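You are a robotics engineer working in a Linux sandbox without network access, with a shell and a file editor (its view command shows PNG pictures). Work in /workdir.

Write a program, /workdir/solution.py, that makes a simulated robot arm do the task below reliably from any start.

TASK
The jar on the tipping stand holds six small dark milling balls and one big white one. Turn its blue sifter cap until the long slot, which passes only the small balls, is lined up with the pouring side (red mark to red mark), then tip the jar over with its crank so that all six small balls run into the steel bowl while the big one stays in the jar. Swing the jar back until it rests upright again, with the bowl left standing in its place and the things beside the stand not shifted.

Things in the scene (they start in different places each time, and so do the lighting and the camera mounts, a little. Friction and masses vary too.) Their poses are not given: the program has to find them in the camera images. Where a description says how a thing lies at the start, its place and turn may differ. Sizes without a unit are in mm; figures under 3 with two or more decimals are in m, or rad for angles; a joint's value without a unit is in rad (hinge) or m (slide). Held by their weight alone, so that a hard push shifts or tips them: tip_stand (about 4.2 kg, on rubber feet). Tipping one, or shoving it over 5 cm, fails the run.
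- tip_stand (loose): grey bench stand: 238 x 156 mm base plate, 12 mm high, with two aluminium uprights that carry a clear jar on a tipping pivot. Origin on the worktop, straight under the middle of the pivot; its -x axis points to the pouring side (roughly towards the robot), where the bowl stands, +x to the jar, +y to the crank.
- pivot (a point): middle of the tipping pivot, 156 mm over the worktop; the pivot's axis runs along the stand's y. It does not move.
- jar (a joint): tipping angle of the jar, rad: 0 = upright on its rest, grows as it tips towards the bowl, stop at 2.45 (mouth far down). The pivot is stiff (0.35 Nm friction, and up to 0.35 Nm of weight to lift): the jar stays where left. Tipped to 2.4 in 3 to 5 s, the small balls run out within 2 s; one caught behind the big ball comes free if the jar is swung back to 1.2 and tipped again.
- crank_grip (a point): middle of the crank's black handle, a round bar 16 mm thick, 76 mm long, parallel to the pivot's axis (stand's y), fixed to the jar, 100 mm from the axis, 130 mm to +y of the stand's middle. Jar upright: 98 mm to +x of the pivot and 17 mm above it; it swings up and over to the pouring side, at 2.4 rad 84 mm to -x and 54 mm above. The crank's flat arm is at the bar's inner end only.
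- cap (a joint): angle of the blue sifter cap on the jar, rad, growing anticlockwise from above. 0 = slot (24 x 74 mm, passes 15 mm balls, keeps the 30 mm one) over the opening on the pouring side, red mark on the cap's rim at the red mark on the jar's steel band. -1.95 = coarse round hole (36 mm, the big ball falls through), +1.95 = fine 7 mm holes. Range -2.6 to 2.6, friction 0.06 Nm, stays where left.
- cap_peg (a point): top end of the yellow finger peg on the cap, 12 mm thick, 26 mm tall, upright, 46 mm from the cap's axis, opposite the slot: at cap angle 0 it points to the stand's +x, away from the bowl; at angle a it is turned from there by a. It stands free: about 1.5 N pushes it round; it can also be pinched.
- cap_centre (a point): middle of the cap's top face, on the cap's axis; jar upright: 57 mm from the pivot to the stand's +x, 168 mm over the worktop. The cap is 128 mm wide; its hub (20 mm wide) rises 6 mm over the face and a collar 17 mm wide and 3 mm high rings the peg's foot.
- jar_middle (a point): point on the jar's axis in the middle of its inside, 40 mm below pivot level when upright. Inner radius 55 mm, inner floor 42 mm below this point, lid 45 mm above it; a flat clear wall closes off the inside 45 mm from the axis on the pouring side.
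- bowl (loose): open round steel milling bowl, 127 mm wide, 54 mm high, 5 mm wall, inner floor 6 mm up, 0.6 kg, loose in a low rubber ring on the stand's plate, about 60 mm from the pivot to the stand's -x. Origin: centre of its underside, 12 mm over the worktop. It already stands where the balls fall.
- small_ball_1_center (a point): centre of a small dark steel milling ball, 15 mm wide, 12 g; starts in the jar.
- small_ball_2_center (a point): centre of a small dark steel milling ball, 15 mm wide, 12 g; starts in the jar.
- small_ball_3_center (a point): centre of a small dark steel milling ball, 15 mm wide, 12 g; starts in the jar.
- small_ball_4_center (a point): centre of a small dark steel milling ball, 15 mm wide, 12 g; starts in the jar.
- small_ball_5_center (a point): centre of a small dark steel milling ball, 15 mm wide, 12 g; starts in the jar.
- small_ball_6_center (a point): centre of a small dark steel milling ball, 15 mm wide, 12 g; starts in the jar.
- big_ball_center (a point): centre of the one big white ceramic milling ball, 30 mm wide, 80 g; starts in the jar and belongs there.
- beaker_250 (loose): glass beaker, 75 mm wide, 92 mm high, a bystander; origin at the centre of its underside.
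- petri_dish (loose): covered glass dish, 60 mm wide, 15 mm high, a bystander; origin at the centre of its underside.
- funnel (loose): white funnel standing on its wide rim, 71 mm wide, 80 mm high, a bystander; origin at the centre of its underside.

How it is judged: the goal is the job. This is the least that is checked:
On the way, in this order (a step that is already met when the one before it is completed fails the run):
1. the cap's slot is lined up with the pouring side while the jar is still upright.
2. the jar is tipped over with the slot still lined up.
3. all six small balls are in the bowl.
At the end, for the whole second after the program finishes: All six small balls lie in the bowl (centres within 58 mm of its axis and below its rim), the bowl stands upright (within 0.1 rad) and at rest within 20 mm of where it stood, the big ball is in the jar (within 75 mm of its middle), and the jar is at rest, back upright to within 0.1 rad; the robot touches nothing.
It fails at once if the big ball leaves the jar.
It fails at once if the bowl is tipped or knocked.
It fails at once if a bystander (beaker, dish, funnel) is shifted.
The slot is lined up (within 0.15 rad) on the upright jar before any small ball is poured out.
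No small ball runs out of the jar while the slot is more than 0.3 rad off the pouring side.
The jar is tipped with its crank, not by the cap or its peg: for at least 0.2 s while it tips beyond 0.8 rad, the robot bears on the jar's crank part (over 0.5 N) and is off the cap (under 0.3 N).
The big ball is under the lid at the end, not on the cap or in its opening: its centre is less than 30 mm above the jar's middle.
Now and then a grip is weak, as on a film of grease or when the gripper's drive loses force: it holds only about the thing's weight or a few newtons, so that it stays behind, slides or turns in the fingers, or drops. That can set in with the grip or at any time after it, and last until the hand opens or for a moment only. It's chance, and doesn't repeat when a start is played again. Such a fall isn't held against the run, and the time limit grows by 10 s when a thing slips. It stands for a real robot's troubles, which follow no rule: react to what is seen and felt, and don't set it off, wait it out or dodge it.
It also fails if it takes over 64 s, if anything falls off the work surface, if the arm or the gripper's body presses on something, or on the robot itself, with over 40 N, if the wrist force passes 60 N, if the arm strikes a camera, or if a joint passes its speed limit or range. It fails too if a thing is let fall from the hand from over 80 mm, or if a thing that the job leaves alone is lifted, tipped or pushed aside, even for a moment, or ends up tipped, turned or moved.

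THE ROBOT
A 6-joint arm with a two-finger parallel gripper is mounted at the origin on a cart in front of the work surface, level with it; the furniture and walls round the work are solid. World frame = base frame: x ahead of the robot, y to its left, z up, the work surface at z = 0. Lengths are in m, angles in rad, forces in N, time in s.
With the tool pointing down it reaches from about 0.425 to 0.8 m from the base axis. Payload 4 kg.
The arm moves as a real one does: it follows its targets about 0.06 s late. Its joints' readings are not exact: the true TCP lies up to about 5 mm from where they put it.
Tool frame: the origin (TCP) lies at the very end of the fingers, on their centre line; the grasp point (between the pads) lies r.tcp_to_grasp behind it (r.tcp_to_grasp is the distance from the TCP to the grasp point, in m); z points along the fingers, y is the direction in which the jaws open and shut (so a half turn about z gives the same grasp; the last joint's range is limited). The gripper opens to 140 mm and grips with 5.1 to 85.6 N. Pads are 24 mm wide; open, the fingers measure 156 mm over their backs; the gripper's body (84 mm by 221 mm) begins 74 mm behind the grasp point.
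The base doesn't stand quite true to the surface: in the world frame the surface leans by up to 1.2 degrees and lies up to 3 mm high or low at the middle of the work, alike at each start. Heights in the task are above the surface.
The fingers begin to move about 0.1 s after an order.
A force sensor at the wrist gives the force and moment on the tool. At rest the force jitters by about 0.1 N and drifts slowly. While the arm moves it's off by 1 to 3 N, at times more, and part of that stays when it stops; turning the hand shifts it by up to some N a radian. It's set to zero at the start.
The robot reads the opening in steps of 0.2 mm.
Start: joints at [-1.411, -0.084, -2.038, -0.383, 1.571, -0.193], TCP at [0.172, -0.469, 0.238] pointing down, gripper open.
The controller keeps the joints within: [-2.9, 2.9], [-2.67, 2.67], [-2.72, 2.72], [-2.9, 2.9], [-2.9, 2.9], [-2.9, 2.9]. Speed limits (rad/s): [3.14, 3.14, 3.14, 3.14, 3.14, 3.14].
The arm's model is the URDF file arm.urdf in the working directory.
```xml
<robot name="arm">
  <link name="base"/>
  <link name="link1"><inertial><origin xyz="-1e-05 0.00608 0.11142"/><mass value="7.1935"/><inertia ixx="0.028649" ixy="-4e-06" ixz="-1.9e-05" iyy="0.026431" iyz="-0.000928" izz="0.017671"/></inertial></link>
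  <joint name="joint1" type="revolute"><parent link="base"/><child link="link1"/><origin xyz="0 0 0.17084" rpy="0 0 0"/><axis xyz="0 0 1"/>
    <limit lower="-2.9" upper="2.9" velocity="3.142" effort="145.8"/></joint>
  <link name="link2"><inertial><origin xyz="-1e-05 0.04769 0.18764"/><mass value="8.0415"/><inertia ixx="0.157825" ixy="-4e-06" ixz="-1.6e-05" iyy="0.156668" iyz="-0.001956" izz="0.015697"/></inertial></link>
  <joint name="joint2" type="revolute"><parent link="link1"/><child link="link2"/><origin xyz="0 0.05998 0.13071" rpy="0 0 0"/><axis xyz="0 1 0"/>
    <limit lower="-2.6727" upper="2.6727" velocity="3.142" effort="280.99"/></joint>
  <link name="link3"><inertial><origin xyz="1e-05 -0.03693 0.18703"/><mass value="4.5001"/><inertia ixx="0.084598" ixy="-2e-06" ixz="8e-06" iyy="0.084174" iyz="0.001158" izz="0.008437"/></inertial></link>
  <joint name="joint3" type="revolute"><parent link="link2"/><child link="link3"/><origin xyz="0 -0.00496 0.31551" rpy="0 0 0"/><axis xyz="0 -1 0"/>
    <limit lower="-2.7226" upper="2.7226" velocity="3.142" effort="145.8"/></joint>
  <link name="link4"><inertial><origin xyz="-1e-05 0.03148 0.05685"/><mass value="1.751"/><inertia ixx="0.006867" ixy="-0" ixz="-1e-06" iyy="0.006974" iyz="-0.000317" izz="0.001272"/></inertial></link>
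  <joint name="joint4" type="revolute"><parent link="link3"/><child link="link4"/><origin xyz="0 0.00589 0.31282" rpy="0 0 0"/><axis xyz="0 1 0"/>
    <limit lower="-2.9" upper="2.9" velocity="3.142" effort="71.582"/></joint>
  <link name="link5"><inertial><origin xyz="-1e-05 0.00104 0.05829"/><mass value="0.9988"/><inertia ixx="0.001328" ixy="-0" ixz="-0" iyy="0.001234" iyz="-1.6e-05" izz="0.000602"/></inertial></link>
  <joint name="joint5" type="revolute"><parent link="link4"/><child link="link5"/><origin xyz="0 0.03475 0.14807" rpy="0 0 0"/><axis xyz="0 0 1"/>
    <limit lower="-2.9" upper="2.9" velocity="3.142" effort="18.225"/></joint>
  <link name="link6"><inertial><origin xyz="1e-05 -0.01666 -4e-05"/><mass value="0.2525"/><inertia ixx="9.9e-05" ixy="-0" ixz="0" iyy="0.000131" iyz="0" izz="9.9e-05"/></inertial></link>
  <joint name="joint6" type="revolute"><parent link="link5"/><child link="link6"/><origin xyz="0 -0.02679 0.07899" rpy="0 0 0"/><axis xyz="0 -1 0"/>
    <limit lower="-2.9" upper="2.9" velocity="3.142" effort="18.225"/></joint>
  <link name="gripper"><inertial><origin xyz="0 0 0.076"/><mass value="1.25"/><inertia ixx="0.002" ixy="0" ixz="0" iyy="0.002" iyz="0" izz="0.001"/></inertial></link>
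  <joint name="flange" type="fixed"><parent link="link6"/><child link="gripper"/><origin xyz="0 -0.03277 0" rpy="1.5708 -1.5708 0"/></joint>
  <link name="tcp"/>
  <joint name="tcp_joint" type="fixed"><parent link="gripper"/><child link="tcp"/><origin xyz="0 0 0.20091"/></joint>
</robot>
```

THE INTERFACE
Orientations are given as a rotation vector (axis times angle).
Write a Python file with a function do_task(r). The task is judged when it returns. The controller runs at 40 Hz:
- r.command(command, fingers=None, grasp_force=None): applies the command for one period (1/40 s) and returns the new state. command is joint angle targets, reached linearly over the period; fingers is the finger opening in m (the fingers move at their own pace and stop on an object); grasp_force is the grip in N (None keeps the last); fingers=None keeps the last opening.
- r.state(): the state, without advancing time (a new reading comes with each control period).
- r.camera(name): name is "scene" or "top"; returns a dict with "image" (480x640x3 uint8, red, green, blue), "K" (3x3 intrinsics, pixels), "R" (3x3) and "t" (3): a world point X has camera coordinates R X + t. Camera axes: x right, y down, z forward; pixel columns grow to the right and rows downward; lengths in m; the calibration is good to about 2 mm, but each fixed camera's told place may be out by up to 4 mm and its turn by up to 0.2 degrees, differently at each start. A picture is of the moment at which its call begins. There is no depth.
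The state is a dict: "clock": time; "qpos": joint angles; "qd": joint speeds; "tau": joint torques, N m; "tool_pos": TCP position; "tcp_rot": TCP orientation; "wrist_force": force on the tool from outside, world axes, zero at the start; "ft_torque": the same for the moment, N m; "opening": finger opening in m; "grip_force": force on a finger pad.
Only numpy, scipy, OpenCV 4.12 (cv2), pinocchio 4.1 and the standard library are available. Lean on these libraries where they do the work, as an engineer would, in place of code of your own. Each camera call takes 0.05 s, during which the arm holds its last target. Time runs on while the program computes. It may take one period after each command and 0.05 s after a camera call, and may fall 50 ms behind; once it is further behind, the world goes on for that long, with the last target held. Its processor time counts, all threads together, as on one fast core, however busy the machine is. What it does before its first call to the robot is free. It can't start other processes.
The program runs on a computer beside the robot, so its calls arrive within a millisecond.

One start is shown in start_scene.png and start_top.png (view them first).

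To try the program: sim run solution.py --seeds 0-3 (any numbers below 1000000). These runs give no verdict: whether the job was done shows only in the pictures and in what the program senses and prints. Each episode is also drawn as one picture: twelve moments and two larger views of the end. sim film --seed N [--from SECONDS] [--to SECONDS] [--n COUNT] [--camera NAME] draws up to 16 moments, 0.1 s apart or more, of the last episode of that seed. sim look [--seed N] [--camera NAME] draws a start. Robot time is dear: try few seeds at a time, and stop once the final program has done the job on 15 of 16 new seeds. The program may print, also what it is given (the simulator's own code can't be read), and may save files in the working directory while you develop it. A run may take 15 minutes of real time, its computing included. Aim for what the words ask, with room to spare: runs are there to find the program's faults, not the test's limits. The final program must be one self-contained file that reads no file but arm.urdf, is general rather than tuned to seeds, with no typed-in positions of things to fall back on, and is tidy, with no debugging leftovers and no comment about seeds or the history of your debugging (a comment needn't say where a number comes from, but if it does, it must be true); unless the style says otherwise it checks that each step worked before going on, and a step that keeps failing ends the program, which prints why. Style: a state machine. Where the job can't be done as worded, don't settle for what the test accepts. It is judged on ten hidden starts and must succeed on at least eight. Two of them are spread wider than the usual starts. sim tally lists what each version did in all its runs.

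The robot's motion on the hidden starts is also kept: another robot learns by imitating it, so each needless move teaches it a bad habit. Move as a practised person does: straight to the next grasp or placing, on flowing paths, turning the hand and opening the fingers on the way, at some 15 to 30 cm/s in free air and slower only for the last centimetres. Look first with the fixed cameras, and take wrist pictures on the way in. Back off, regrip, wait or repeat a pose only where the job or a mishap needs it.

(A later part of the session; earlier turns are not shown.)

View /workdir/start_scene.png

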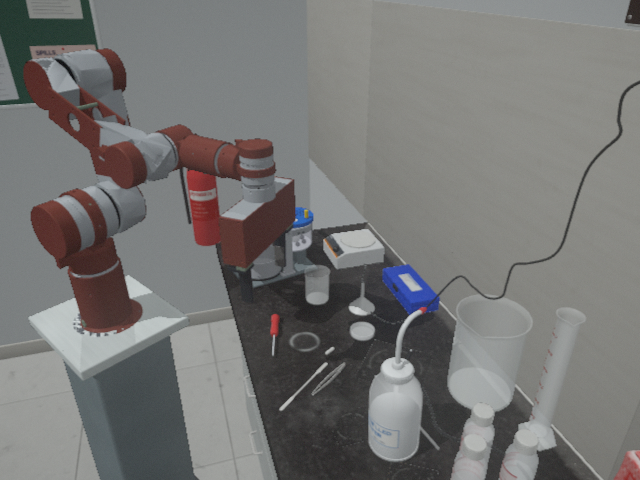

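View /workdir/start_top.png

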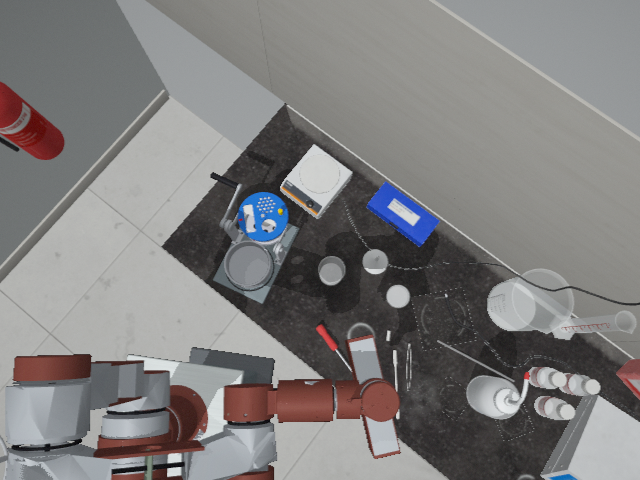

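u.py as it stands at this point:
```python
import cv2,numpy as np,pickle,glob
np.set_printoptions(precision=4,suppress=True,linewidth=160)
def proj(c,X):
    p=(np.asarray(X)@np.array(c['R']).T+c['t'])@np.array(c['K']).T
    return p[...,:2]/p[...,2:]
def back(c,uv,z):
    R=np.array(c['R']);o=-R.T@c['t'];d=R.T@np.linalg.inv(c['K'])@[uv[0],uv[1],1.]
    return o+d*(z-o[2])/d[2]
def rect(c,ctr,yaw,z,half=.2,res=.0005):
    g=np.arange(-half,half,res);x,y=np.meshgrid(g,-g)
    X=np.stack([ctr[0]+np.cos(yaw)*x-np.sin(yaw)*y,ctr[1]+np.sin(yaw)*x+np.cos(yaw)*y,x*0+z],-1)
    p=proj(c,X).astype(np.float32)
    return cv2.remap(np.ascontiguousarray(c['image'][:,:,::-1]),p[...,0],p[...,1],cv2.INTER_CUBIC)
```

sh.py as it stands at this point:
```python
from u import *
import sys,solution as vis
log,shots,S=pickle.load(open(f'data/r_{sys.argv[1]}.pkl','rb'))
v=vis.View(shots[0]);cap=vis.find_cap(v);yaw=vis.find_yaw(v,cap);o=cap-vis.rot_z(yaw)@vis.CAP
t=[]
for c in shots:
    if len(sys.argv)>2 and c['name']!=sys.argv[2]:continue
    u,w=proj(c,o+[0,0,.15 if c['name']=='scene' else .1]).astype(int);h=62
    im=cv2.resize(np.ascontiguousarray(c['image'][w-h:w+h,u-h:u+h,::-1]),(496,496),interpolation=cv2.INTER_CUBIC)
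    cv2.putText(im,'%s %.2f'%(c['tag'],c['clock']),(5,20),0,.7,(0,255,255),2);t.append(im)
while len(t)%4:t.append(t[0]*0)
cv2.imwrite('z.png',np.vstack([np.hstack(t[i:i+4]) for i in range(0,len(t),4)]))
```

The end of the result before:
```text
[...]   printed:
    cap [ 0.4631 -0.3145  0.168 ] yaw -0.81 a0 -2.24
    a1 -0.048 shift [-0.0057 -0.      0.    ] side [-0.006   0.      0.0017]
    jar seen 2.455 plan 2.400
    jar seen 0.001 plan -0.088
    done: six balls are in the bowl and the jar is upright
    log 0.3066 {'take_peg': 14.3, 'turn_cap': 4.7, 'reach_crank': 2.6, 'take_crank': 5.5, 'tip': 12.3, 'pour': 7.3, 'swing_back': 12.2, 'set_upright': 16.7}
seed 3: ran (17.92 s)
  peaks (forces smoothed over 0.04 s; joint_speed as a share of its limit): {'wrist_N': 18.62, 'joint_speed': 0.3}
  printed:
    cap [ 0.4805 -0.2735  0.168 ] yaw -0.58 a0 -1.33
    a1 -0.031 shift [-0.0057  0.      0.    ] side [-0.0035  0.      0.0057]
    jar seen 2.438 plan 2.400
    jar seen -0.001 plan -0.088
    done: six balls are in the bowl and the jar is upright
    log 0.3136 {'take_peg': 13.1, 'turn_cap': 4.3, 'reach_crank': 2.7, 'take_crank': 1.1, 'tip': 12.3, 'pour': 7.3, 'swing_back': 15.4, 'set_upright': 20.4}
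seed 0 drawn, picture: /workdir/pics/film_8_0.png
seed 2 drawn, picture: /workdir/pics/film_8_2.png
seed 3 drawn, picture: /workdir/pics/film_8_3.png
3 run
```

```bash
cd /workdir; python3 lg.py 0.3136 2 1.8 4; python3 lg.py 0.3136 4 4 12;python3 lg.py 0.3136 2 12 18; cat > sh.py <<'E'
from u import *
import sys,solution as s
rows=[]
for k in sys.argv[1:]:
  log,shots,S=pickle.load(open(f'data/r_{k}.pkl','rb'))
  st=s.find_stand(s.View(shots[0]));o=st.world(np.zeros(3));t=[]
  for c in shots[1:]:
    if c['name']=='scene' and c['tag']!='end':continue
    u,w=proj(c,o+[0,0,.12 if c['name']=='scene' else .1]).astype(int);h=62
    im=cv2.resize(np.ascontiguousarray(c['image'][w-h:w+h,u-h:u+h,::-1]),(372,372),interpolation=cv2.INTER_CUBIC)
    cv2.putText(im,'%s %s %.1f'%(k,c['tag'],c['clock']),(5,20),0,.6,(0,255,255),2);t.append(im)
  while len(t)%5:t.append(t[0]*0)
  rows+=[np.hstack(t[i:i+5]) for i in range(0,len(t),5)]
cv2.imwrite('z.png',np.vstack(rows))
E
python3 sh.py 0.3080 0.3066 0.3136
```

View /workdir/z.png

```text
1.82 take_pe [562.6  -9.7 196.2] e [-0.3  0.2  5.7] F [ 0.0 -0.6 -0.1] M [0.0 0.3 0.0] o 46.0 g 0.0 ('0.00', '[0.0 0.0 0.0]')
1.88 take_pe [562.6  -9.7 191.0] e [-0.5  0.4  4.8] F [ 0.5 -0.2 -1.4] M [ 0.2  0.2 -0.0] o 46.0 g 0.0 ('0.00', '[0.0 0.0 0.0]')
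1.93 take_pe [562.6  -9.7 186.6] e [-0.7  0.4  3.7] F [ 0.5 -0.4 -1.0] M [ 0.2  0.1 -0.1] o 46.0 g 0.0 ('0.00', '[0.0 0.0 0.0]')
1.98 take_pe [562.6  -9.7 183.1] e [-0.9  0.3  2.5] F [ 0.5 -0.7 -0.6] M [-0.0  0.1 -0.0] o 46.0 g 0.0 ('0.00', '[0.0 0.0 0.0]')
2.02 take_pe [562.6  -9.7 180.6] e [-0.9  0.4  1.2] F [-0.7 -0.2 -0.8] M [ 0.2  0.3 -0.0] o 46.0 g 0.0 ('0.00', '[0.0 0.0 0.0]')
2.08 take_pe [562.6  -9.7 179.1] e [-0.8  0.4  0.4] F [-0.6 -0.1 -1.0] M [ 0.2  0.2 -0.0] o 46.0 g 0.0 ('0.00', '[0.0 0.0 0.0]')
2.12 take_pe [562.6  -9.7 178.3] e [-0.6  0.2 -0.1] F [-0.1 -0.6 -0.7] M [ 0.0  0.2 -0.1] o 46.0 g 0.0 ('0.00', '[0.0 0.0 0.0]')
2.17 take_pe [562.6  -9.7 178.0] e [-0.3  0.2 -0.3] F [-0.3 -0.5 -0.8] M [ 0.1  0.2 -0.2] o 46.0 g 0.0 ('0.00', '[0.0 0.0 0.0]')
2.23 take_pe [562.6  -9.7 178.0] e [-0.0  0.2 -0.0] F [-0.2 -0.2 -0.4] M [0.2 0.3 0.0] o 46.0 g 0.0 ('0.00', '[0.0 0.0 0.0]')
2.27 take_pe [562.6  -9.7 178.0] e [0.2 0.1 0.3] F [-0.1 -0.2  0.0] M [0.1 0.1 0.0] o 46.0 g 0.0 ('0.00', '[0.0 0.0 0.0]')
2.33 take_pe [562.6  -9.7 178.0] e [0.1 0.1 0.1] F [-0.2 -0.2 -0.3] M [ 0.1  0.2 -0.1] o 46.0 g 0.0 ('0.00', '[0.0 0.0 0.0]')
2.38 take_pe [562.6  -9.7 178.0] e [ 0.0  0.2 -0.0] F [-0.4 -0.2 -0.7] M [0.1 0.3 0.0] o 41.2 g 0.0 ('0.00', '[0.0 0.0 0.0]')
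2.42 take_pe [562.6  -9.7 178.0] e [0.2 0.1 0.2] F [-0.1 -0.4 -0.2] M [0.1 0.3 0.0] o 32.2 g 0.0 ('0.00', '[0.0 0.0 0.0]')
2.48 take_pe [562.6  -9.7 178.0] e [0.2 0.0 0.2] F [-0.0 -0.3 -0.4] M [ 0.1  0.2 -0.0] o 21.8 g 0.0 ('0.00', '[0.0 0.0 0.0]')
2.52 take_pe [562.5  -9.6 178.0] e [ 0.3  3.0 -0.2] F [-3.2 12.3  3.2] M [23.4  6.9 -0.4] o 11.6 g 9.2 ('0.00', '[0.0 0.0 0.0]')
2.58 take_pe [562.4  -8.9 178.0] e [ 0.3  2.5 -0.2] F [ 0.0  5.8 -1.7] M [13.1 -0.3 -0.3] o 11.6 g 6.0 ('0.00', '[0.0 0.0 0.0]')
2.62 take_pe [562.2  -8.3 178.0] e [ 0.5  1.8 -0.3] F [-0.1  5.9  1.1] M [14.5  0.9 -0.4] o 11.6 g 6.0 ('0.00', '[0.0 0.0 0.0]')
2.67 take_pe [562.1  -7.9 178.0] e [ 0.4  1.5 -0.2] F [ 0.5  3.7 -0.7] M [ 8.6 -1.6 -0.4] o 11.6 g 6.0 ('0.00', '[0.0 0.0 0.0]')
2.73 take_pe [562.0  -7.6 178.0] e [ 0.4  1.1 -0.3] F [ 0.7  3.7 -0.4] M [ 9.6 -1.7 -0.5] o 11.6 g 6.0 ('0.00', '[0.0 0.0 0.0]')
2.77 take_pe [562.0  -7.3 178.0] e [ 0.3  0.8 -0.2] F [ 0.9  3.3 -0.5] M [ 8.4 -1.8 -0.4] o 11.6 g 6.0 ('0.00', '[0.0 0.0 0.0]')
2.83 take_pe [561.9  -7.0 178.0] e [ 0.2  0.5 -0.2] F [ 0.8  3.3 -0.5] M [ 8.5 -1.8 -0.3] o 11.6 g 6.0 ('0.00', '[0.0 0.0 0.0]')
2.88 take_pe [561.9  -6.8 178.0] e [ 0.1  0.2 -0.2] F [ 1.1  2.8 -0.7] M [ 8.0 -2.0 -0.4] o 11.6 g 6.0 ('0.00', '[0.0 0.0 0.0]')
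2.92 take_pe [561.8  -6.6 178.0] e [ 0.1 -0.0 -0.2] F [ 1.1  2.6 -0.9] M [ 7.5 -2.2 -0.3] o 11.6 g 6.0 ('0.00', '[0.0 0.0 0.0]')
2.98 take_pe [561.8  -6.4 178.0] e [ 0.0 -0.2 -0.2] F [ 1.2  2.4 -1.1] M [ 6.8 -2.3 -0.3] o 11.6 g 6.0 ('0.00', '[0.0 0.0 0.0]')
3.02 turn_ca [561.7  -6.3 178.0] e [-0.0 -0.3 -0.2] F [ 1.5  2.1 -1.4] M [ 6.3 -3.1 -0.5] o 11.3 g 20.0 ('0.00', '[0.0 0.0 0.0]')
3.08 turn_ca [561.8  -6.2 178.0] e [-0.1 -0.4 -0.2] F [ 1.6  1.9 -1.6] M [ 6.1 -3.2 -0.4] o 11.3 g 20.0 ('0.00', '[0.0 0.0 0.0]')
3.12 turn_ca [562.0  -6.0 178.0] e [-0.3 -0.5 -0.2] F [ 1.5  1.7 -1.8] M [ 5.4 -3.4 -0.4] o 11.3 g 20.0 ('0.00', '[0.0 0.0 0.0]')
3.17 turn_ca [562.4  -5.9 178.0] e [-0.8 -0.7 -0.2] F [ 1.4  1.7 -1.9] M [ 4.8 -3.5 -0.9] o 11.3 g 20.0 ('0.00', '[0.0 0.0 0.0]')
3.23 turn_ca [563.2  -5.6 178.0] e [-1.5 -0.9 -0.2] F [-0.7  0.8 -1.5] M [ 4.2  1.6 -0.9] o 11.3 g 20.0 ('0.00', '[0.0 0.0 0.0]')
3.27 turn_ca [564.3  -5.2 178.0] e [-1.8 -1.0 -0.2] F [-1.0  1.5 -2.4] M [ 4.1  1.7 -0.7] o 11.3 g 20.0 ('0.00', '[0.0 0.0 0.0]')
3.33 turn_ca [565.7  -4.6 178.0] e [-2.2 -1.1 -0.2] F [-0.8  0.9 -1.7] M [ 4.7  1.9 -0.8] o 11.3 g 20.0 ('0.00', '[0.0 0.0 0.0]')
3.38 turn_ca [567.4  -3.9 178.0] e [-2.5 -1.2 -0.2] F [-1.3  1.1 -2.1] M [ 5.0  2.3 -0.8] o 11.3 g 20.0 ('0.00', '[0.0 0.0 0.0]')
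3.42 turn_ca [569.4  -3.0 178.0] e [-2.7 -1.4 -0.2] F [-2.3  1.5 -1.2] M [ 5.6  3.1 -0.8] o 11.3 g 20.0 ('0.00', '[0.0 0.0 0.0]')
3.48 turn_ca [571.3  -1.9 178.0] e [-2.8 -1.6 -0.2] F [-2.0  2.2 -0.7] M [ 6.1  3.6 -0.7] o 11.3 g 20.0 ('0.00', '[0.0 0.0 0.0]')
3.52 turn_ca [573.3  -0.6 178.0] e [-2.8 -1.7 -0.2] F [-2.4  2.2 -1.1] M [ 6.2  4.3 -0.6] o 11.3 g 20.0 ('0.00', '[0.0 0.0 0.0]')
3.58 turn_ca [575.1   0.8 178.0] e [-2.6 -1.9 -0.3] F [-3.0  1.9 -0.3] M [ 6.2  4.8 -0.6] o 11.3 g 20.0 ('0.00', '[0.0 0.0 0.0]')
3.62 turn_ca [576.9   2.3 178.0] e [-2.5 -2.0 -0.3] F [-1.8  1.3 -0.8] M [ 5.9  4.9 -0.7] o 11.3 g 20.0 ('0.00', '[0.0 0.0 0.0]')
3.67 turn_ca [578.7   3.8 178.0] e [-2.5 -2.0 -0.3] F [-2.5  1.4 -0.6] M [ 5.4  4.9 -0.7] o 11.3 g 20.0 ('0.00', '[0.0 0.0 0.0]')
3.73 turn_ca [580.4   5.5 178.0] e [-2.4 -2.1 -0.3] F [-2.4  2.3  0.1] M [ 5.8  5.7 -0.5] o 11.3 g 20.0 ('0.00', '[0.0 0.0 0.0]')
3.77 turn_ca [581.9   7.3 178.0] e [-2.3 -2.3 -0.3] F [-2.2  1.7  0.3] M [ 5.7  6.0 -0.6] o 11.3 g 20.0 ('0.00', '[0.0 0.0 0.0]')
3.83 turn_ca [583.4   9.1 178.0] e [-2.1 -2.4 -0.3] F [-2.2  2.0 -0.4] M [ 5.2  5.9 -0.7] o 11.3 g 20.0 ('0.00', '[0.0 0.0 0.0]')
3.88 turn_ca [584.7  11.0 178.0] e [-2.1 -2.5 -0.3] F [-2.9  1.5 -0.3] M [ 5.0  5.9 -0.8] o 11.3 g 20.0 ('0.00', '[0.0 0.0 0.0]')
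3.92 turn_ca [586.0  13.0 178.0] e [-2.0 -2.6 -0.3] F [-2.3  2.0  0.7] M [ 4.9  6.0 -0.7] o 11.3 g 20.0 ('0.00', '[0.0 0.0 0.0]')
3.98 turn_ca [587.2  15.0 178.0] e [-1.9 -2.8 -0.3] F [-2.8  0.5  1.0] M [ 4.5  7.3 -0.5] o 11.3 g 20.0 ('0.00', '[0.0 0.0 0.0]')
4.08 turn_ca [589.3  19.2 178.0] e [-1.7 -2.9 -0.3] F [-3.5  0.6  0.6] M [ 4.2  7.9 -0.6] o 11.3 g 20.0 ('0.00', '[0.0 0.0 0.0]')
4.17 turn_ca [590.8  23.7 178.0] e [-1.4 -3.2 -0.3] F [-3.4  1.3  0.6] M [ 3.5  8.9 -0.6] o 11.3 g 20.0 ('0.00', '[0.0 0.0 0.0]')
4.28 turn_ca [591.9  28.2 178.0] e [-1.2 -3.5 -0.3] F [-2.7  0.8  0.6] M [ 2.8  8.0 -0.7] o 11.3 g 20.0 ('0.00', '[0.0 0.0 0.0]')
4.38 turn_ca [592.6  32.8 178.0] e [-0.9 -3.7 -0.3] F [-3.4 -0.1  0.9] M [ 2.0  8.8 -0.7] o 11.3 g 20.0 ('0.00', '[0.0 0.0 0.0]')
4.47 turn_ca [592.7  36.9 178.0] e [-0.5 -3.6 -0.3] F [-3.4 -0.3  1.0] M [ 0.2  7.3 -0.5] o 11.3 g 20.0 ('0.00', '[0.0 0.0 0.0]')
4.58 turn_ca [592.6  39.8 178.0] e [-0.4 -3.1 -0.2] F [-1.1 -1.0 -0.6] M [-0.7  2.1 -0.3] o 11.3 g 20.0 ('0.00', '[0.0 0.0 0.0]')
4.67 turn_ca [592.6  41.2 178.0] e [-0.4 -2.4 -0.2] F [-1.4 -1.0 -0.7] M [-0.8  3.4 -0.3] o 11.3 g 20.0 ('0.00', '[0.0 0.0 0.0]')
4.78 turn_ca [592.4  41.6 178.0] e [-0.3 -1.8 -0.2] F [-1.8 -1.5 -0.9] M [-1.3  3.7 -0.2] o 11.3 g 20.0 ('0.00', '[0.0 0.0 0.0]')
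4.88 turn_ca [592.3  41.6 178.0] e [-0.1 -1.5 -0.2] F [-1.9 -1.5 -0.5] M [-2.3  4.1 -0.1] o 11.3 g 20.0 ('0.00', '[0.0 0.0 0.0]')
4.97 turn_ca [592.0  41.6 178.0] e [ 0.1 -1.2 -0.2] F [-2.1 -2.2 -0.4] M [-3.3  4.2  0.1] o 11.3 g 20.0 ('0.00', '[0.0 0.0 0.0]')
5.08 turn_ca [592.0  41.6 178.0] e [ 0.1 -0.9 -0.2] F [-1.5 -2.3 -0.4] M [-3.6  4.3  0.1] o 11.3 g 20.0 ('0.00', '[0.0 0.0 0.0]')
5.17 reach_c [592.0  41.6 178.0] e [0.4 0.5 0.2] F [-0.2 -0.4 -0.4] M [0.3 0.5 0.1] o 25.1 g 0.0 ('0.00', '[0.0 0.0 0.0]')
5.28 reach_c [592.0  41.6 179.6] e [ 0.1  0.4 -1.6] F [ 0.0 -0.4 -0.9] M [0.0 0.1 0.0] o 42.2 g 0.0 ('0.00', '[0.0 0.0 0.0]')
5.38 reach_c [592.0  41.6 186.1] e [-1.2  0.6 -6.0] F [ 0.0 -0.2 -1.8] M [0.3 0.4 0.0] o 45.5 g 0.0 ('0.00', '[0.0 0.0 0.0]')
5.47 reach_c [592.0  41.9 196.1] e [-0.6  0.3 -6.6] F [-0.5 -0.1 -1.5] M [ 0.1  0.4 -0.1] o 46.0 g 0.0 ('0.00', '[0.0 0.0 0.0]')
5.58 reach_c [591.9  45.1 205.2] e [ 0.7 -2.5 -3.2] F [ 0.4 -1.0  0.4] M [-0.5  0.3  0.0] o 46.0 g 0.0 ('0.00', '[0.0 0.0 0.0]')
5.67 reach_c [591.6  54.7 209.5] e [ 1.3 -6.6  0.5] F [ 0.0 -1.6  1.3] M [-0.9  0.3 -0.0] o 46.0 g 0.0 ('0.00', '[0.0 0.0 0.0]')
5.78 reach_c [591.0  71.7 210.1] e [  0.8 -10.5   1.3] F [ 0.6 -1.8 -0.2] M [-0.9  0.3 -0.0] o 46.0 g 0.0 ('0.00', '[0.0 0.0 0.0]')
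5.88 reach_c [590.2  94.4 210.1] e [  0.2 -12.6   0.4] F [-1.6 -0.5 -0.8] M [-0.5  0.4 -0.1] o 46.0 g 0.0 ('0.00', '[0.0 0.0 0.0]')
5.97 reach_c [589.3 119.1 210.1] e [  0.0 -12.6   0.2] F [-0.4  0.5 -0.5] M [ 0.1  0.3 -0.0] o 46.0 g 0.0 ('0.00', '[0.0 0.0 0.0]')
6.08 reach_c [588.6 141.5 209.6] e [ -0.1 -10.1   0.7] F [ 0.1 -0.2 -0.3] M [0.8 0.4 0.0] o 46.0 g 0.0 ('0.00', '[0.0 0.0 0.0]')
6.17 reach_c [588.0 157.9 206.5] e [-0.4 -5.8  2.6] F [-0.1 -0.4  0.2] M [1.1 0.5 0.1] o 46.0 g 0.0 ('0.00', '[0.0 0.0 0.0]')
6.28 reach_c [587.7 166.9 199.7] e [-0.4 -1.7  4.7] F [-0.9  1.1 -0.1] M [ 1.3  0.6 -0.1] o 46.0 g 0.0 ('0.00', '[0.0 0.0 0.0]')
6.38 reach_c [587.6 169.8 189.6] e [0.4 0.4 6.8] F [-0.5  0.7 -0.1] M [0.9 0.3 0.1] o 46.0 g 0.0 ('0.00', '[0.0 0.0 0.0]')
6.47 reach_c [587.6 170.0 177.9] e [0.0 0.2 6.2] F [ 0.1 -0.9 -0.2] M [0.0 0.3 0.0] o 46.0 g 0.0 ('0.00', '[0.0 0.0 0.0]')
6.58 reach_c [587.6 170.0 167.3] e [-0.4  0.2  4.6] F [-0.4 -0.1 -0.1] M [0.4 0.3 0.1] o 46.0 g 0.0 ('0.00', '[0.0 0.0 0.0]')
6.67 reach_c [587.6 170.0 159.7] e [-0.7 -0.0  2.2] F [-0.5  0.0 -0.8] M [0.1 0.3 0.0] o 46.0 g 0.0 ('0.00', '[0.0 0.0 0.0]')
6.78 reach_c [587.6 170.0 156.0] e [-0.6 -0.0  0.3] F [-0.1  0.0 -0.8] M [ 0.1  0.4 -0.0] o 46.0 g 0.0 ('0.00', '[0.0 0.0 0.0]')
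6.88 reach_c [587.6 170.0 155.1] e [-0.1 -0.0 -0.2] F [-0.4 -0.6 -0.8] M [0.1 0.4 0.0] o 46.0 g 0.0 ('0.00', '[0.0 0.0 0.0]')
7.08 take_cr [587.6 170.0 155.1] e [0.1 0.0 0.0] F [-0.3 -0.8 -0.6] M [ 0.0  0.4 -0.0] o 46.0 g 0.0 ('0.00', '[0.0 0.0 0.0]')
7.17 take_cr [587.6 170.0 155.1] e [0.3 0.1 0.2] F [-0.2 -0.8 -0.4] M [0.1 0.2 0.0] o 41.2 g 0.0 ('0.00', '[0.0 0.0 0.0]')
7.28 take_cr [587.6 170.0 155.1] e [0.1 0.0 0.0] F [-0.1 -0.6 -0.5] M [ 0.1  0.3 -0.1] o 21.8 g 0.0 ('0.00', '[0.0 0.0 0.0]')
7.38 take_cr [587.6 170.0 155.1] e [0.1 0.1 0.0] F [-0.7 -0.7  0.1] M [ 0.2  1.4 -0.4] o 15.4 g 25.0 ('0.00', '[0.0 0.0 0.0]')
7.47 tip [587.4 170.0 156.2] e [ 0.2  0.0 -1.0] F [ 1.1 -0.1 -1.6] M [ 0.9 -2.2 -0.4] o 15.4 g 25.0 ('0.01', '[-0.0 -0.0  0.0]')
7.58 tip [587.2 170.0 159.1] e [ 0.0 -0.1 -2.8] F [ 9.6  1.8 -6.7] M [  5.3 -20.6  -0.1] o 15.4 g 25.0 ('0.04', '[0.4 0.1 0.1]')
7.67 tip [586.7 170.1 163.9] e [-0.0 -0.2 -4.2] F [ 7.7  1.5 -6.6] M [  4.9 -16.6  -0.1] o 15.4 g 25.0 ('0.09', '[1.0 0.2 0.2]')
7.78 tip [585.1 170.2 170.2] e [ 0.4 -0.4 -5.3] F [ 6.8  0.8 -7.2] M [  4.5 -15.0  -0.1] o 15.4 g 25.0 ('0.15', '[1.3 0.3 0.3]')
7.88 tip [582.6 170.3 177.3] e [ 1.0 -0.5 -5.4] F [ 6.5  1.3 -5.9] M [  5.1 -13.9   0.0] o 15.4 g 25.0 ('0.23', '[1.5 0.3 0.3]')
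7.97 tip [579.5 170.4 184.0] e [ 1.6 -0.6 -4.8] F [ 4.9  1.5 -6.6] M [  4.4 -12.2  -0.1] o 15.4 g 25.0 ('0.30', '[1.5 0.4 0.3]')
8.07 tip [575.8 170.4 190.6] e [ 2.2 -0.7 -4.1] F [ 6.1  1.1 -6.0] M [  3.5 -13.0  -0.0] o 15.4 g 25.0 ('0.38', '[1.5 0.5 0.3]')
8.18 tip [571.6 170.5 196.8] e [ 2.8 -0.8 -3.5] F [ 7.0  0.6 -5.8] M [  3.3 -14.6  -0.1] o 15.4 g 25.0 ('0.45', '[1.5 0.5 0.3]')
8.28 tip [567.0 170.5 202.7] e [ 3.5 -0.8 -2.7] F [ 6.5  1.3 -4.6] M [  3.4 -16.4   0.1] o 15.4 g 25.0 ('0.53', '[1.5 0.5 0.3]')
8.38 tip [562.0 170.5 208.2] e [ 4.1 -0.9 -2.0] F [ 8.3  0.6 -3.8] M [  3.2 -18.1  -0.1] o 15.4 g 25.0 ('0.60', '[1.5 0.5 0.3]')
8.47 tip [556.6 170.5 213.4] e [ 4.7 -0.9 -1.2] F [ 8.7  0.9 -3.0] M [  3.1 -19.3   0.1] o 15.4 g 25.0 ('0.68', '[1.5 0.5 0.3]')
8.57 tip [550.8 170.5 218.1] e [ 5.3 -1.0 -0.4] F [ 9.7  1.4 -2.5] M [  3.0 -20.6   0.1] o 15.4 g 25.0 ('0.75', '[1.6 0.6 0.3]')
8.68 tip [544.7 170.6 222.5] e [ 5.8 -1.0  0.4] F [ 9.6  0.8 -1.0] M [  2.7 -21.6   0.1] o 15.4 g 25.0 ('0.83', '[1.6 0.6 0.4]')
8.78 tip [538.3 170.6 226.4] e [ 6.3 -1.0  1.3] F [ 9.5  0.8 -0.8] M [  2.5 -22.3  -0.1] o 15.4 g 25.0 ('0.90', '[1.7 0.6 0.5]')
8.88 tip [531.7 170.6 229.9] e [ 6.8 -1.0  2.1] F [9.9 0.1 0.4] M [  2.3 -23.1   0.1] o 15.4 g 25.0 ('0.98', '[1.8 0.6 0.6]')
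8.97 tip [524.9 170.6 232.9] e [ 7.2 -1.0  2.9] F [11.5  1.0  1.5] M [  2.3 -23.7   0.1] o 15.4 g 25.0 ('1.05', '[1.9 0.6 0.9]')
9.07 tip [517.8 170.6 235.5] e [ 7.6 -1.1  3.7] F [10.0  1.1  2.5] M [  1.9 -23.4  -0.0] o 15.4 g 25.0 ('1.13', '[2.0 0.7 1.2]')
9.18 tip [510.6 170.7 237.6] e [ 8.0 -1.1  4.5] F [10.5  0.3  4.2] M [  1.7 -23.5   0.0] o 15.4 g 25.0 ('1.20', '[2.1 0.7 1.5]')
9.28 tip [503.3 170.7 239.2] e [ 7.9 -1.1  4.8] F [ 9.1 -0.5  3.1] M [  1.1 -21.9  -0.1] o 15.4 g 25.0 ('1.28', '[2.2 0.7 1.9]')
9.38 tip [495.8 170.7 239.8] e [ 7.7 -1.1  4.9] F [ 8.0 -0.3  2.9] M [  1.0 -20.4  -0.0] o 15.4 g 25.0 ('1.35', '[2.2 0.7 1.9]')
9.47 tip [488.3 170.7 239.8] e [ 7.5 -1.1  5.1] F [ 8.4 -0.7  3.2] M [  0.8 -19.4  -0.1] o 15.4 g 25.0 ('1.43', '[2.2 0.7 1.8]')
9.57 tip [480.9 170.7 239.2] e [ 7.4 -1.1  5.3] F [ 8.1 -0.5  3.4] M [  0.7 -18.4  -0.1] o 15.4 g 25.0 ('1.50', '[2.2 0.7 1.7]')
9.68 tip [473.4 170.7 238.0] e [ 7.0 -1.1  5.5] F [ 7.4 -0.8  3.7] M [  0.5 -17.1  -0.1] o 15.4 g 25.0 ('1.58', '[2.2 0.7 1.6]')
9.78 tip [466.1 170.7 236.3] e [ 6.8 -1.1  5.6] F [ 6.7 -0.1  3.2] M [  0.4 -16.5  -0.1] o 15.4 g 25.0 ('1.65', '[2.2 0.7 1.5]')
9.88 tip [458.9 170.7 234.1] e [ 6.6 -1.1  5.8] F [ 7.0 -0.5  2.8] M [  0.2 -15.9  -0.1] o 15.4 g 25.0 ('1.73', '[2.2 0.7 1.5]')
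9.97 tip [451.9 170.7 231.3] e [ 6.4 -1.1  5.9] F [ 6.8 -0.6  1.7] M [  0.1 -15.6  -0.1] o 15.4 g 25.0 ('1.80', '[2.2 0.7 1.4]')
10.07 tip [445.2 170.7 228.0] e [ 6.2 -1.1  6.0] F [6.2 0.4 1.7] M [  0.1 -14.6  -0.1] o 15.4 g 25.0 ('1.88', '[2.2 0.7 1.3]')
10.18 tip [438.6 170.7 224.3] e [ 5.8 -1.1  6.1] F [ 5.3 -0.8  2.1] M [ -0.1 -13.1  -0.1] o 15.4 g 25.0 ('1.95', '[2.2 0.7 1.2]')
10.28 tip [432.4 170.7 220.0] e [ 5.6 -1.0  6.3] F [ 5.9 -0.8  2.2] M [ -0.3 -12.5  -0.2] o 15.4 g 25.0 ('2.03', '[2.2 0.7 1.1]')
10.38 tip [426.5 170.7 215.3] e [ 5.5 -1.0  6.5] F [ 4.5 -0.2  1.6] M [ -0.4 -12.2  -0.2] o 15.4 g 25.0 ('2.10', '[2.2 0.7 1.1]')
10.47 tip [421.0 170.7 210.2] e [ 5.3 -1.0  6.8] F [ 4.1 -1.1  2.6] M [ -0.8 -10.3  -0.1] o 15.4 g 25.0 ('2.18', '[2.2 0.7 1.0]')
10.57 tip [415.8 170.7 204.9] e [ 4.5 -0.7  5.9] F [-1.5 -2.0  7.2] M [-3.3  2.4 -0.2] o 15.4 g 25.0 ('2.25', '[2.0 0.7 1.1]')
10.68 tip [411.8 170.6 200.4] e [ 3.1 -0.8  4.6] F [ 1.9 -1.9  2.6] M [-2.1 -6.0 -0.3] o 15.4 g 25.0 ('2.31', '[1.8 0.7 1.2]')
10.78 tip [409.1 170.6 196.7] e [ 2.3 -0.7  3.7] F [-0.4 -2.0  4.5] M [-3.2 -0.7 -0.3] o 15.4 g 25.0 ('2.36', '[1.8 0.7 1.1]')
10.88 tip [407.2 170.6 194.3] e [ 1.2 -0.7  1.8] F [-1.3 -2.2  4.9] M [-3.6  1.9 -0.4] o 15.4 g 25.0 ('2.39', '[1.6 0.7 1.2]')
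10.97 tip [406.5 170.6 193.1] e [ 0.7 -0.7  1.2] F [ 0.4 -2.1  3.9] M [-3.8 -1.8 -0.3] o 15.4 g 25.0 ('2.40', '[1.6 0.7 1.1]')
11.07 pour [406.5 170.6 193.1] e [ 0.2 -0.7  0.6] F [ 0.4 -2.8  3.0] M [-4.7 -1.6 -0.3] o 15.4 g 25.0 ('2.40', '[1.6 0.7 1.1]')
11.18 pour [406.5 170.6 193.1] e [ 0.2 -0.6  0.6] F [ 0.5 -3.3  3.0] M [-5.7 -2.1 -0.3] o 15.4 g 25.0 ('2.40', '[1.6 0.7 1.1]')
11.32 pour [406.5 170.6 193.1] e [ 0.2 -0.6  0.4] F [-0.7 -4.3  4.3] M [-7.9  0.7 -0.3] o 15.4 g 25.0 ('2.40', '[1.6 0.7 1.1]')
11.43 pour [406.5 170.6 193.1] e [ 0.1 -0.5  0.2] F [-1.6 -4.8  4.8] M [-9.0  2.8 -0.2] o 15.4 g 25.0 ('2.40', '[1.6 0.7 1.1]')
11.53 pour [406.5 170.6 193.1] e [ 0.0 -0.5  0.1] F [-2.0 -4.8  4.9] M [-9.3  3.4 -0.3] o 15.4 g 25.0 ('2.40', '[1.6 0.7 1.1]')
11.62 pour [406.5 170.6 193.1] e [ 0.0 -0.5  0.1] F [-2.1 -4.9  4.9] M [-9.2  3.3 -0.3] o 15.4 g 25.0 ('2.40', '[1.6 0.7 1.1]')
11.72 pour [406.5 170.6 193.1] e [ 0.0 -0.5  0.1] F [-2.0 -4.9  5.0] M [-9.3  3.3 -0.3] o 15.4 g 25.0 ('2.40', '[1.6 0.7 1.1]')
11.88 swing_b [406.7 170.2 193.7] e [-0.2 -0.1 -0.5] F [-2.0 -4.9  5.0] M [-9.2  3.2 -0.3] o 15.4 g 25.0 ('2.39', '[1.5 0.2 1.1]')
11.97 swing_b [408.0 169.7 195.7] e [-1.6  0.3 -2.5] F [ 0.3 -3.6  0.9] M [-6.8 -2.0 -0.3] o 15.4 g 25.0 ('2.37', '[ 1.4 -0.2  1.1]')
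12.03 swing_b [409.1 169.6 197.2] e [-2.8  0.3 -3.8] F [ 1.6 -3.1 -3.9] M [-5.2 -4.3 -0.6] o 15.4 g 25.0 ('2.35', '[ 1.4 -0.4  1.1]')
12.07 swing_b [410.6 169.5 199.0] e [-4.2  0.2 -5.2] F [ 3.4 -2.4 -9.3] M [-3.4 -7.8 -0.6] o 15.4 g 25.0 ('2.33', '[ 1.5 -0.4  1.0]')
12.12 swing_b [412.6 169.5 201.0] e [-5.2  0.3 -5.6] F [-0.2 -2.0 -7.8] M [-3.7  0.7 -0.5] o 15.4 g 25.0 ('2.30', '[ 1.9 -0.4  0.7]')
12.18 swing_b [414.8 169.5 203.4] e [-5.3  0.5 -5.7] F [-9.7 -3.8 -0.5] M [-7.3 21.6 -0.5] o 15.4 g 25.0 ('2.26', '[ 1.9 -0.5  0.6]')
12.22 swing_b [416.8 169.3 206.6] e [-5.0  0.9 -5.9] F [-14.3  -4.9   3.2] M [-8.7 30.8 -0.4] o 15.4 g 25.0 ('2.23', '[ 1.5 -0.7  1.0]')
12.28 swing_b [419.1 169.0 210.1] e [-4.8  1.0 -6.1] F [-8.4 -3.2 -0.8] M [-6.1 18.1 -0.4] o 15.4 g 25.0 ('2.19', '[ 0.9 -0.9  1.5]')
12.32 swing_b [422.3 168.9 213.3] e [-5.5  0.8 -5.7] F [-0.5 -1.6 -7.6] M [-2.8  1.2 -0.6] o 15.4 g 25.0 ('2.14', '[ 0.8 -1.0  1.6]')
12.38 swing_b [426.3 168.9 216.5] e [-6.2  0.8 -5.4] F [-3.2 -1.5 -6.0] M [-2.9  5.9 -0.5] o 15.4 g 25.0 ('2.09', '[ 0.9 -1.0  1.4]')
12.43 swing_b [430.5 168.9 219.8] e [-6.6  1.0 -5.1] F [-9.5 -2.7  0.2] M [-5.3 21.2 -0.6] o 15.4 g 25.0 ('2.03', '[ 0.9 -1.0  1.3]')
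12.47 swing_b [434.8 168.9 223.2] e [-6.2  1.2 -4.6] F [-11.2  -3.9   3.8] M [-6.4 24.8 -0.5] o 15.4 g 25.0 ('1.98', '[ 0.7 -1.1  1.6]')
12.53 swing_b [439.2 168.8 226.5] e [-5.8  1.3 -4.0] F [-8.5 -2.9  3.2] M [-4.8 20.1 -0.6] o 15.4 g 25.0 ('1.92', '[ 0.4 -1.2  2.0]')
12.57 swing_b [443.9 168.7 229.3] e [-6.0  1.3 -3.5] F [-7.6 -2.1  0.9] M [-4.3 17.5 -0.5] o 15.4 g 25.0 ('1.87', '[ 0.3 -1.3  2.2]')
12.62 swing_b [448.8 168.7 231.7] e [-6.1  1.3 -2.9] F [-8.3 -2.8  2.9] M [-4.4 19.3 -0.5] o 15.4 g 25.0 ('1.81', '[ 0.2 -1.3  2.3]')
12.68 swing_b [453.8 168.6 234.0] e [-6.0  1.4 -2.3] F [-7.5 -1.6  2.9] M [-3.6 17.1 -0.6] o 15.4 g 25.0 ('1.76', '[ 0.1 -1.4  2.4]')
12.72 swing_b [459.0 168.6 235.9] e [-6.1  1.5 -1.9] F [-6.8 -0.6  2.2] M [-2.9 15.4 -0.7] o 15.4 g 25.0 ('1.70', '[ 0.1 -1.4  2.5]')
12.78 swing_b [464.3 168.6 237.4] e [-6.2  1.6 -1.6] F [-6.4 -1.4  1.9] M [-2.4 14.9 -0.8] o 15.4 g 25.0 ('1.65', '[ 0.1 -1.4  2.5]')
12.82 swing_b [469.6 168.6 238.5] e [-6.2  1.6 -1.2] F [-6.0 -1.5  1.5] M [-2.0 14.1 -0.8] o 15.4 g 25.0 ('1.59', '[ 0.0 -1.4  2.5]')
12.88 swing_b [475.0 168.6 239.4] e [-6.2  1.7 -0.8] F [-5.7 -1.3  2.1] M [-1.8 13.4 -0.8] o 15.4 g 25.0 ('1.54', '[ 0.0 -1.4  2.4]')
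12.93 swing_b [480.4 168.6 239.9] e [-6.1  1.7 -0.5] F [-4.8 -0.3  1.4] M [-1.4 12.6 -0.8] o 15.4 g 25.0 ('1.49', '[ 0.0 -1.4  2.3]')
12.97 swing_b [485.3 168.6 240.2] e [-5.7  1.7 -0.2] F [-4.8 -0.1  1.6] M [-1.0 11.5 -0.7] o 15.4 g 25.0 ('1.44', '[ 0.0 -1.4  2.3]')
13.03 swing_b [490.0 168.6 240.2] e [-5.2  1.8 -0.0] F [-4.1 -0.3  2.3] M [-0.6 10.9 -0.7] o 15.4 g 25.0 ('1.39', '[ 0.0 -1.4  2.2]')
13.07 swing_b [494.0 168.6 240.0] e [-4.7  1.8 -0.1] F [-3.7 -0.9  2.2] M [-0.1 10.0 -0.8] o 15.4 g 25.0 ('1.35', '[ 0.0 -1.4  2.1]')
13.18 set_upr [498.5 168.7 239.6] e [-4.0  1.6 -0.2] F [-4.6  0.5  1.2] M [ 3.0  9.9 -0.6] o 15.4 g 25.0 ('1.30', '[ 0.0 -1.3  2.1]')
13.22 set_upr [503.4 168.7 239.0] e [-6.3  1.7  0.4] F [-6.1 -0.2  1.5] M [ 0.3 11.4 -0.9] o 15.4 g 25.0 ('1.26', '[ 0.0 -1.3  2.0]')
13.28 set_upr [508.7 168.7 238.0] e [-6.6  1.5  0.9] F [-3.6  0.5  0.9] M [ 4.7  9.6 -0.8] o 15.4 g 25.0 ('1.20', '[ 0.0 -1.3  1.9]')
13.32 set_upr [514.1 168.7 236.7] e [-6.5  1.5  1.3] F [-4.0  0.6  2.1] M [ 2.6  9.3 -0.8] o 15.4 g 25.0 ('1.15', '[ 0.0 -1.3  1.9]')
13.38 set_upr [519.3 168.7 235.1] e [-6.2  1.4  1.6] F [-2.0  1.4  2.4] M [ 4.0  8.2 -0.7] o 15.4 g 25.0 ('1.09', '[ 0.0 -1.3  1.8]')
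13.43 set_upr [524.5 168.7 233.3] e [-6.1  1.4  1.6] F [-3.4  0.6  1.8] M [ 3.7  8.4 -0.6] o 15.4 g 25.0 ('1.04', '[ 0.0 -1.3  1.8]')
13.47 set_upr [529.6 168.7 231.1] e [-6.0  1.4  1.7] F [-2.6  1.6  1.1] M [ 3.7  8.3 -0.7] o 15.4 g 25.0 ('0.98', '[ 0.0 -1.3  1.7]')
13.53 set_upr [534.6 168.8 228.7] e [-5.9  1.2  1.9] F [-3.0  0.8 -0.1] M [ 3.3  8.3 -0.7] o 15.4 g 25.0 ('0.93', '[ 0.0 -1.1  1.7]')
13.57 set_upr [539.4 168.8 226.0] e [-5.7  1.2  2.1] F [-3.3  0.3 -0.6] M [ 2.6  8.0 -0.6] o 15.4 g 25.0 ('0.87', '[ 0.0 -1.1  1.6]')
13.62 set_upr [544.1 168.8 223.1] e [-5.5  1.2  2.3] F [-2.7  0.1  0.6] M [ 2.6  8.0 -0.7] o 15.4 g 25.0 ('0.82', '[ 0.0 -1.1  1.6]')
13.68 set_upr [548.6 168.8 219.9] e [-5.3  1.1  2.6] F [-3.3  0.3  0.9] M [ 2.4  8.0 -0.6] o 15.4 g 25.0 ('0.76', '[ 0.0 -1.1  1.5]')
13.72 set_upr [552.9 168.8 216.4] e [-5.1  1.1  2.7] F [-3.5  0.1  0.3] M [ 2.3  8.2 -0.7] o 15.4 g 25.0 ('0.71', '[ 0.0 -1.1  1.5]')
13.78 set_upr [557.1 168.8 212.8] e [-5.0  1.1  2.8] F [-2.9  0.1  2.0] M [ 2.4  8.2 -0.7] o 15.4 g 25.0 ('0.65', '[ 0.0 -1.1  1.4]')
13.82 set_upr [561.0 168.8 208.9] e [-4.8  1.1  3.0] F [-2.3  0.2  1.2] M [ 2.4  8.3 -0.8] o 15.4 g 25.0 ('0.60', '[ 0.0 -1.1  1.4]')
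13.88 set_upr [564.6 168.8 204.9] e [-4.5  1.1  3.0] F [-3.2 -0.4  1.0] M [ 2.3  8.3 -0.7] o 15.4 g 25.0 ('0.54', '[ 0.0 -1.1  1.3]')
13.93 set_upr [567.8 168.8 200.9] e [-4.1  1.1  2.8] F [-3.2  1.0  0.8] M [ 2.7  8.1 -0.5] o 15.4 g 25.0 ('0.49', '[ 0.0 -1.1  1.3]')
13.97 set_upr [570.6 168.8 197.2] e [-3.7  1.2  2.4] F [-3.7  1.1  0.4] M [ 3.0  7.7 -0.5] o 15.4 g 25.0 ('0.45', '[ 0.0 -1.1  1.3]')
14.03 set_upr [573.0 168.9 193.6] e [-3.4  1.1  2.1] F [-4.6  1.1  0.8] M [ 3.5  8.3 -0.5] o 15.4 g 25.0 ('0.40', '[ 0.0 -1.1  1.2]')
14.07 set_upr [575.1 168.9 190.2] e [-3.1  1.1  1.8] F [-5.0  1.0  0.7] M [ 4.0  9.1 -0.4] o 15.2 g 25.0 ('0.36', '[ 0.0 -1.1  1.2]')
14.12 set_upr [576.8 168.9 187.1] e [-2.8  1.1  1.6] F [-5.2  1.4 -0.1] M [ 4.5  9.9 -0.5] o 15.2 g 25.0 ('0.33', '[ 0.0 -1.0  1.2]')
14.18 set_upr [578.3 169.0 184.2] e [-2.5  1.0  1.4] F [-4.4  2.0 -0.4] M [ 5.1 10.9 -0.4] o 15.2 g 25.0 ('0.30', '[-0.0 -1.0  1.1]')
14.22 set_upr [579.4 169.1 181.6] e [-2.3  0.9  1.2] F [-4.6  1.7 -0.4] M [ 5.4 11.5 -0.5] o 15.0 g 25.1 ('0.27', '[-0.1 -0.9  1.0]')
14.28 set_upr [580.4 169.2 179.3] e [-2.0  0.8  1.0] F [-5.5  2.2 -0.9] M [ 5.1 12.0 -0.6] o 15.0 g 25.1 ('0.24', '[-0.2 -0.8  1.0]')
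14.32 set_upr [581.0 169.3 177.3] e [-1.7  0.7  0.8] F [-4.9  2.1 -0.4] M [ 5.1 11.4 -0.5] o 15.0 g 25.0 ('0.22', '[-0.3 -0.6  0.9]')
14.38 set_upr [581.6 169.4 175.7] e [-1.4  0.6  0.5] F [-4.7  1.8 -0.1] M [ 4.6 11.1 -0.6] o 15.0 g 25.0 ('0.21', '[-0.4 -0.5  0.8]')
14.43 set_upr [582.0 169.5 174.5] e [-1.2  0.5  0.1] F [-4.2  1.6 -0.1] M [ 4.4 10.4 -0.7] o 14.9 g 25.0 ('0.19', '[-0.4 -0.4  0.8]')
14.47 set_upr [582.4 169.6 173.3] e [-1.1  0.5  0.1] F [-5.3  1.5 -0.2] M [ 4.3 11.9 -0.6] o 14.9 g 25.0 ('0.18', '[-0.5 -0.4  0.7]')
14.53 set_upr [582.6 169.7 172.0] e [-0.9  0.4  0.4] F [-6.4  1.4 -0.4] M [ 3.4 13.4 -0.7] o 14.9 g 25.1 ('0.17', '[-0.7 -0.3  0.7]')
14.57 set_upr [582.8 169.7 170.8] e [-0.7  0.4  0.6] F [-6.7  0.8 -0.5] M [ 3.3 14.7 -0.7] o 14.9 g 25.0 ('0.16', '[-0.9 -0.3  0.6]')
14.62 set_upr [582.9 169.7 169.5] e [-0.5  0.4  0.8] F [-6.3  0.8 -0.4] M [ 3.1 14.0 -0.7] o 14.9 g 25.0 ('0.14', '[-1.2 -0.3  0.5]')
14.68 set_upr [583.1 169.7 168.2] e [-0.3  0.4  1.1] F [-5.8  0.8 -0.3] M [ 3.2 12.9 -0.7] o 14.9 g 25.0 ('0.13', '[-1.4 -0.3  0.4]')
14.72 set_upr [583.3 169.7 167.0] e [-0.1  0.4  1.3] F [-5.8  0.9  0.4] M [ 3.3 12.2 -0.7] o 14.9 g 25.0 ('0.12', '[-1.6 -0.3  0.3]')
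14.78 set_upr [583.5 169.7 165.7] e [0.1 0.4 1.5] F [-5.1  1.0  0.4] M [ 3.1 11.3 -0.6] o 14.9 g 25.0 ('0.11', '[-1.7 -0.2  0.3]')
14.82 set_upr [583.7 169.7 164.5] e [0.1 0.4 1.7] F [-4.7  0.8  0.7] M [ 3.3 10.7 -0.7] o 14.9 g 25.0 ('0.09', '[-1.8 -0.2  0.2]')
14.88 set_upr [584.0 169.7 163.2] e [0.2 0.4 1.8] F [-4.4  1.1  0.8] M [ 3.6 10.0 -0.6] o 14.9 g 25.0 ('0.08', '[-1.8 -0.2  0.2]')
14.93 set_upr [584.3 169.8 162.0] e [0.3 0.4 1.9] F [-4.2  1.1  0.9] M [ 3.9  9.2 -0.6] o 14.9 g 25.0 ('0.07', '[-1.9 -0.2  0.2]')
14.97 set_upr [584.6 169.8 160.8] e [0.3 0.4 2.0] F [-4.0  1.5  1.1] M [ 4.3  8.5 -0.5] o 14.7 g 25.0 ('0.06', '[-1.9 -0.2  0.2]')
15.03 set_upr [584.8 169.9 159.6] e [0.4 0.3 2.0] F [-3.4  1.0  0.9] M [ 4.4  7.8 -0.6] o 14.7 g 25.0 ('0.04', '[-1.9 -0.1  0.2]')
15.07 set_upr [585.1 169.9 158.3] e [0.4 0.3 2.0] F [-2.8  1.1  1.5] M [ 4.7  6.9 -0.5] o 14.7 g 25.0 ('0.03', '[-1.9 -0.1  0.2]')
15.12 set_upr [585.3 169.9 157.1] e [0.5 0.3 2.1] F [-2.0  1.9  1.7] M [ 5.1  5.7 -0.5] o 14.7 g 25.0 ('0.02', '[-1.9 -0.0  0.2]')
15.18 set_upr [585.6 170.0 155.9] e [0.5 0.2 2.1] F [-1.7  2.3  2.3] M [ 5.3  5.0 -0.5] o 14.7 g 25.0 ('0.01', '[-1.9  0.1  0.2]')
15.22 set_upr [585.8 170.2 154.6] e [0.6 0.0 2.2] F [-1.8  1.8  2.1] M [ 5.3  4.3 -0.5] o 14.7 g 25.0 ('-0.01', '[-1.9  0.2  0.2]')
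15.28 set_upr [586.0 170.3 153.4] e [ 0.6 -0.1  2.2] F [-1.4  1.9  2.1] M [ 5.6  3.3 -0.5] o 14.7 g 25.0 ('-0.02', '[-1.9  0.3  0.2]')
15.32 set_upr [586.2 170.4 152.2] e [ 0.7 -0.1  2.2] F [-0.7  2.2  2.2] M [ 5.7  2.1 -0.5] o 14.7 g 25.0 ('-0.03', '[-1.9  0.4  0.1]')
15.38 set_upr [586.3 170.5 150.9] e [ 0.7 -0.3  2.2] F [0.1 2.7 2.4] M [ 5.7  1.2 -0.5] o 14.7 g 25.0 ('-0.04', '[-1.9  0.6  0.1]')
15.43 set_upr [586.5 170.7 149.7] e [ 0.8 -0.4  2.2] F [0.5 2.5 2.4] M [ 6.0  0.2 -0.3] o 14.7 g 25.0 ('-0.06', '[-1.9  0.7  0.1]')
15.47 set_upr [586.6 170.8 148.4] e [ 0.9 -0.6  2.2] F [1.0 2.6 2.1] M [ 6.0 -0.8 -0.4] o 14.7 g 25.0 ('-0.07', '[-1.9  0.9  0.1]')
15.53 set_upr [586.7 171.0 147.2] e [ 0.9 -0.7  2.2] F [1.8 2.4 2.5] M [ 5.6 -2.1 -0.3] o 14.7 g 25.0 ('-0.08', '[-1.9  1.1  0.1]')
15.57 set_upr [586.8 171.1 146.5] e [ 1.2 -0.7  2.4] F [-9.9 -0.3 12.9] M [ 0.8 21.4 -0.5] o 14.7 g 25.0 ('-0.09', '[-1.9  1.1  0.1]')
15.62 set_upr [586.8 171.1 146.5] e [ 1.4 -0.5  2.1] F [-11.7  -0.2  16.6] M [-0.4 24.7 -0.6] o 14.7 g 25.0 ('-0.09', '[-1.9  1.1  0.1]')
15.68 set_upr [586.8 171.1 146.5] e [ 1.2 -0.9  1.7] F [0.1 0.5 1.8] M [0.3 0.3 0.0] o 16.3 g 0.0 ('-0.09', '[-1.9  1.1  0.1]')
15.72 set_upr [586.8 171.1 146.5] e [-0.0 -2.0 -0.7] F [ 0.2 -1.4 -1.4] M [-0.9  0.6 -0.0] o 23.6 g 0.0 ('-0.09', '[-1.9  1.1  0.1]')
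15.78 set_upr [586.8 171.1 146.7] e [-0.5 -1.9 -1.6] F [ 0.4 -0.4 -1.2] M [-0.0  0.2 -0.0] o 33.5 g 0.0 ('-0.09', '[-1.9  1.1  0.1]')
15.82 set_upr [586.8 171.1 147.5] e [-0.3 -1.1 -1.8] F [ 0.1  0.0 -0.0] M [ 0.8  0.3 -0.1] o 41.5 g 0.0 ('-0.09', '[-1.9  1.1  0.1]')
15.88 set_upr [586.8 171.1 149.5] e [-0.5 -1.3 -3.7] F [ 0.4 -0.4 -0.3] M [ 0.3 -0.0  0.0] o 44.4 g 0.0 ('-0.09', '[-1.9  1.1  0.1]')
15.93 set_upr [586.8 171.1 153.1] e [-1.5 -1.7 -7.0] F [ 0.3 -1.1 -1.9] M [-0.2  0.3 -0.1] o 45.5 g 0.0 ('-0.09', '[-1.9  1.1  0.1]')
15.97 set_upr [586.8 171.1 158.3] e [-2.1 -1.3 -9.4] F [ 0.6 -0.7 -2.6] M [0.3 0.6 0.0] o 45.8 g 0.0 ('-0.09', '[-1.9  1.1  0.1]')
16.02 set_upr [586.8 171.1 164.8] e [ -1.7  -0.9 -10.1] F [-0.1 -0.9 -2.4] M [ 0.5  0.4 -0.0] o 46.0 g 0.0 ('-0.09', '[-1.9  1.1  0.1]')
16.07 set_upr [586.8 171.1 172.1] e [-0.9 -0.9 -9.8] F [-1.4 -1.2 -2.3] M [0.1 0.1 0.1] o 46.0 g 0.0 ('-0.09', '[-1.9  1.1  0.1]')
16.12 set_upr [586.8 171.1 179.7] e [-0.4 -0.8 -9.2] F [-0.4 -1.1 -1.1] M [0.0 0.2 0.0] o 46.0 g 0.0 ('-0.09', '[-1.9  1.1  0.1]')
16.18 set_upr [586.8 171.1 186.7] e [-0.1 -0.7 -8.0] F [ 0.6 -0.8 -1.1] M [0.2 0.4 0.0] o 46.0 g 0.0 ('-0.09', '[-1.9  1.1  0.1]')
16.23 set_upr [586.8 171.1 192.6] e [ 0.2 -0.6 -6.1] F [ 0.9 -0.4  0.9] M [0.1 0.4 0.0] o 46.0 g 0.0 ('-0.09', '[-1.9  1.1  0.1]')
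16.27 set_upr [586.8 171.1 197.0] e [ 0.6 -0.5 -3.7] F [ 0.6 -0.4  0.7] M [ 0.1  0.3 -0.0] o 46.0 g 0.0 ('-0.09', '[-1.9  1.1  0.1]')
16.32 set_upr [586.8 171.1 199.8] e [ 0.9 -0.5 -1.3] F [ 0.3 -0.6  0.5] M [0.2 0.4 0.0] o 46.0 g 0.0 ('-0.09', '[-1.9  1.1  0.1]')
16.38 set_upr [586.8 171.1 201.2] e [ 0.9 -0.4  0.4] F [ 0.0 -0.9  1.0] M [0.1 0.2 0.0] o 46.0 g 0.0 ('-0.09', '[-1.9  1.1  0.1]')
16.43 set_upr [586.8 171.1 201.5] e [ 0.7 -0.3  0.9] F [-0.4 -0.8  0.5] M [0.1 0.2 0.0] o 46.0 g 0.0 ('-0.09', '[-1.9  1.1  0.1]')
16.48 set_upr [586.8 171.1 201.5] e [ 0.1 -0.3  0.3] F [-0.1 -0.5 -0.4] M [0.2 0.3 0.0] o 46.0 g 0.0 ('-0.09', '[-1.9  1.1  0.1]')
```

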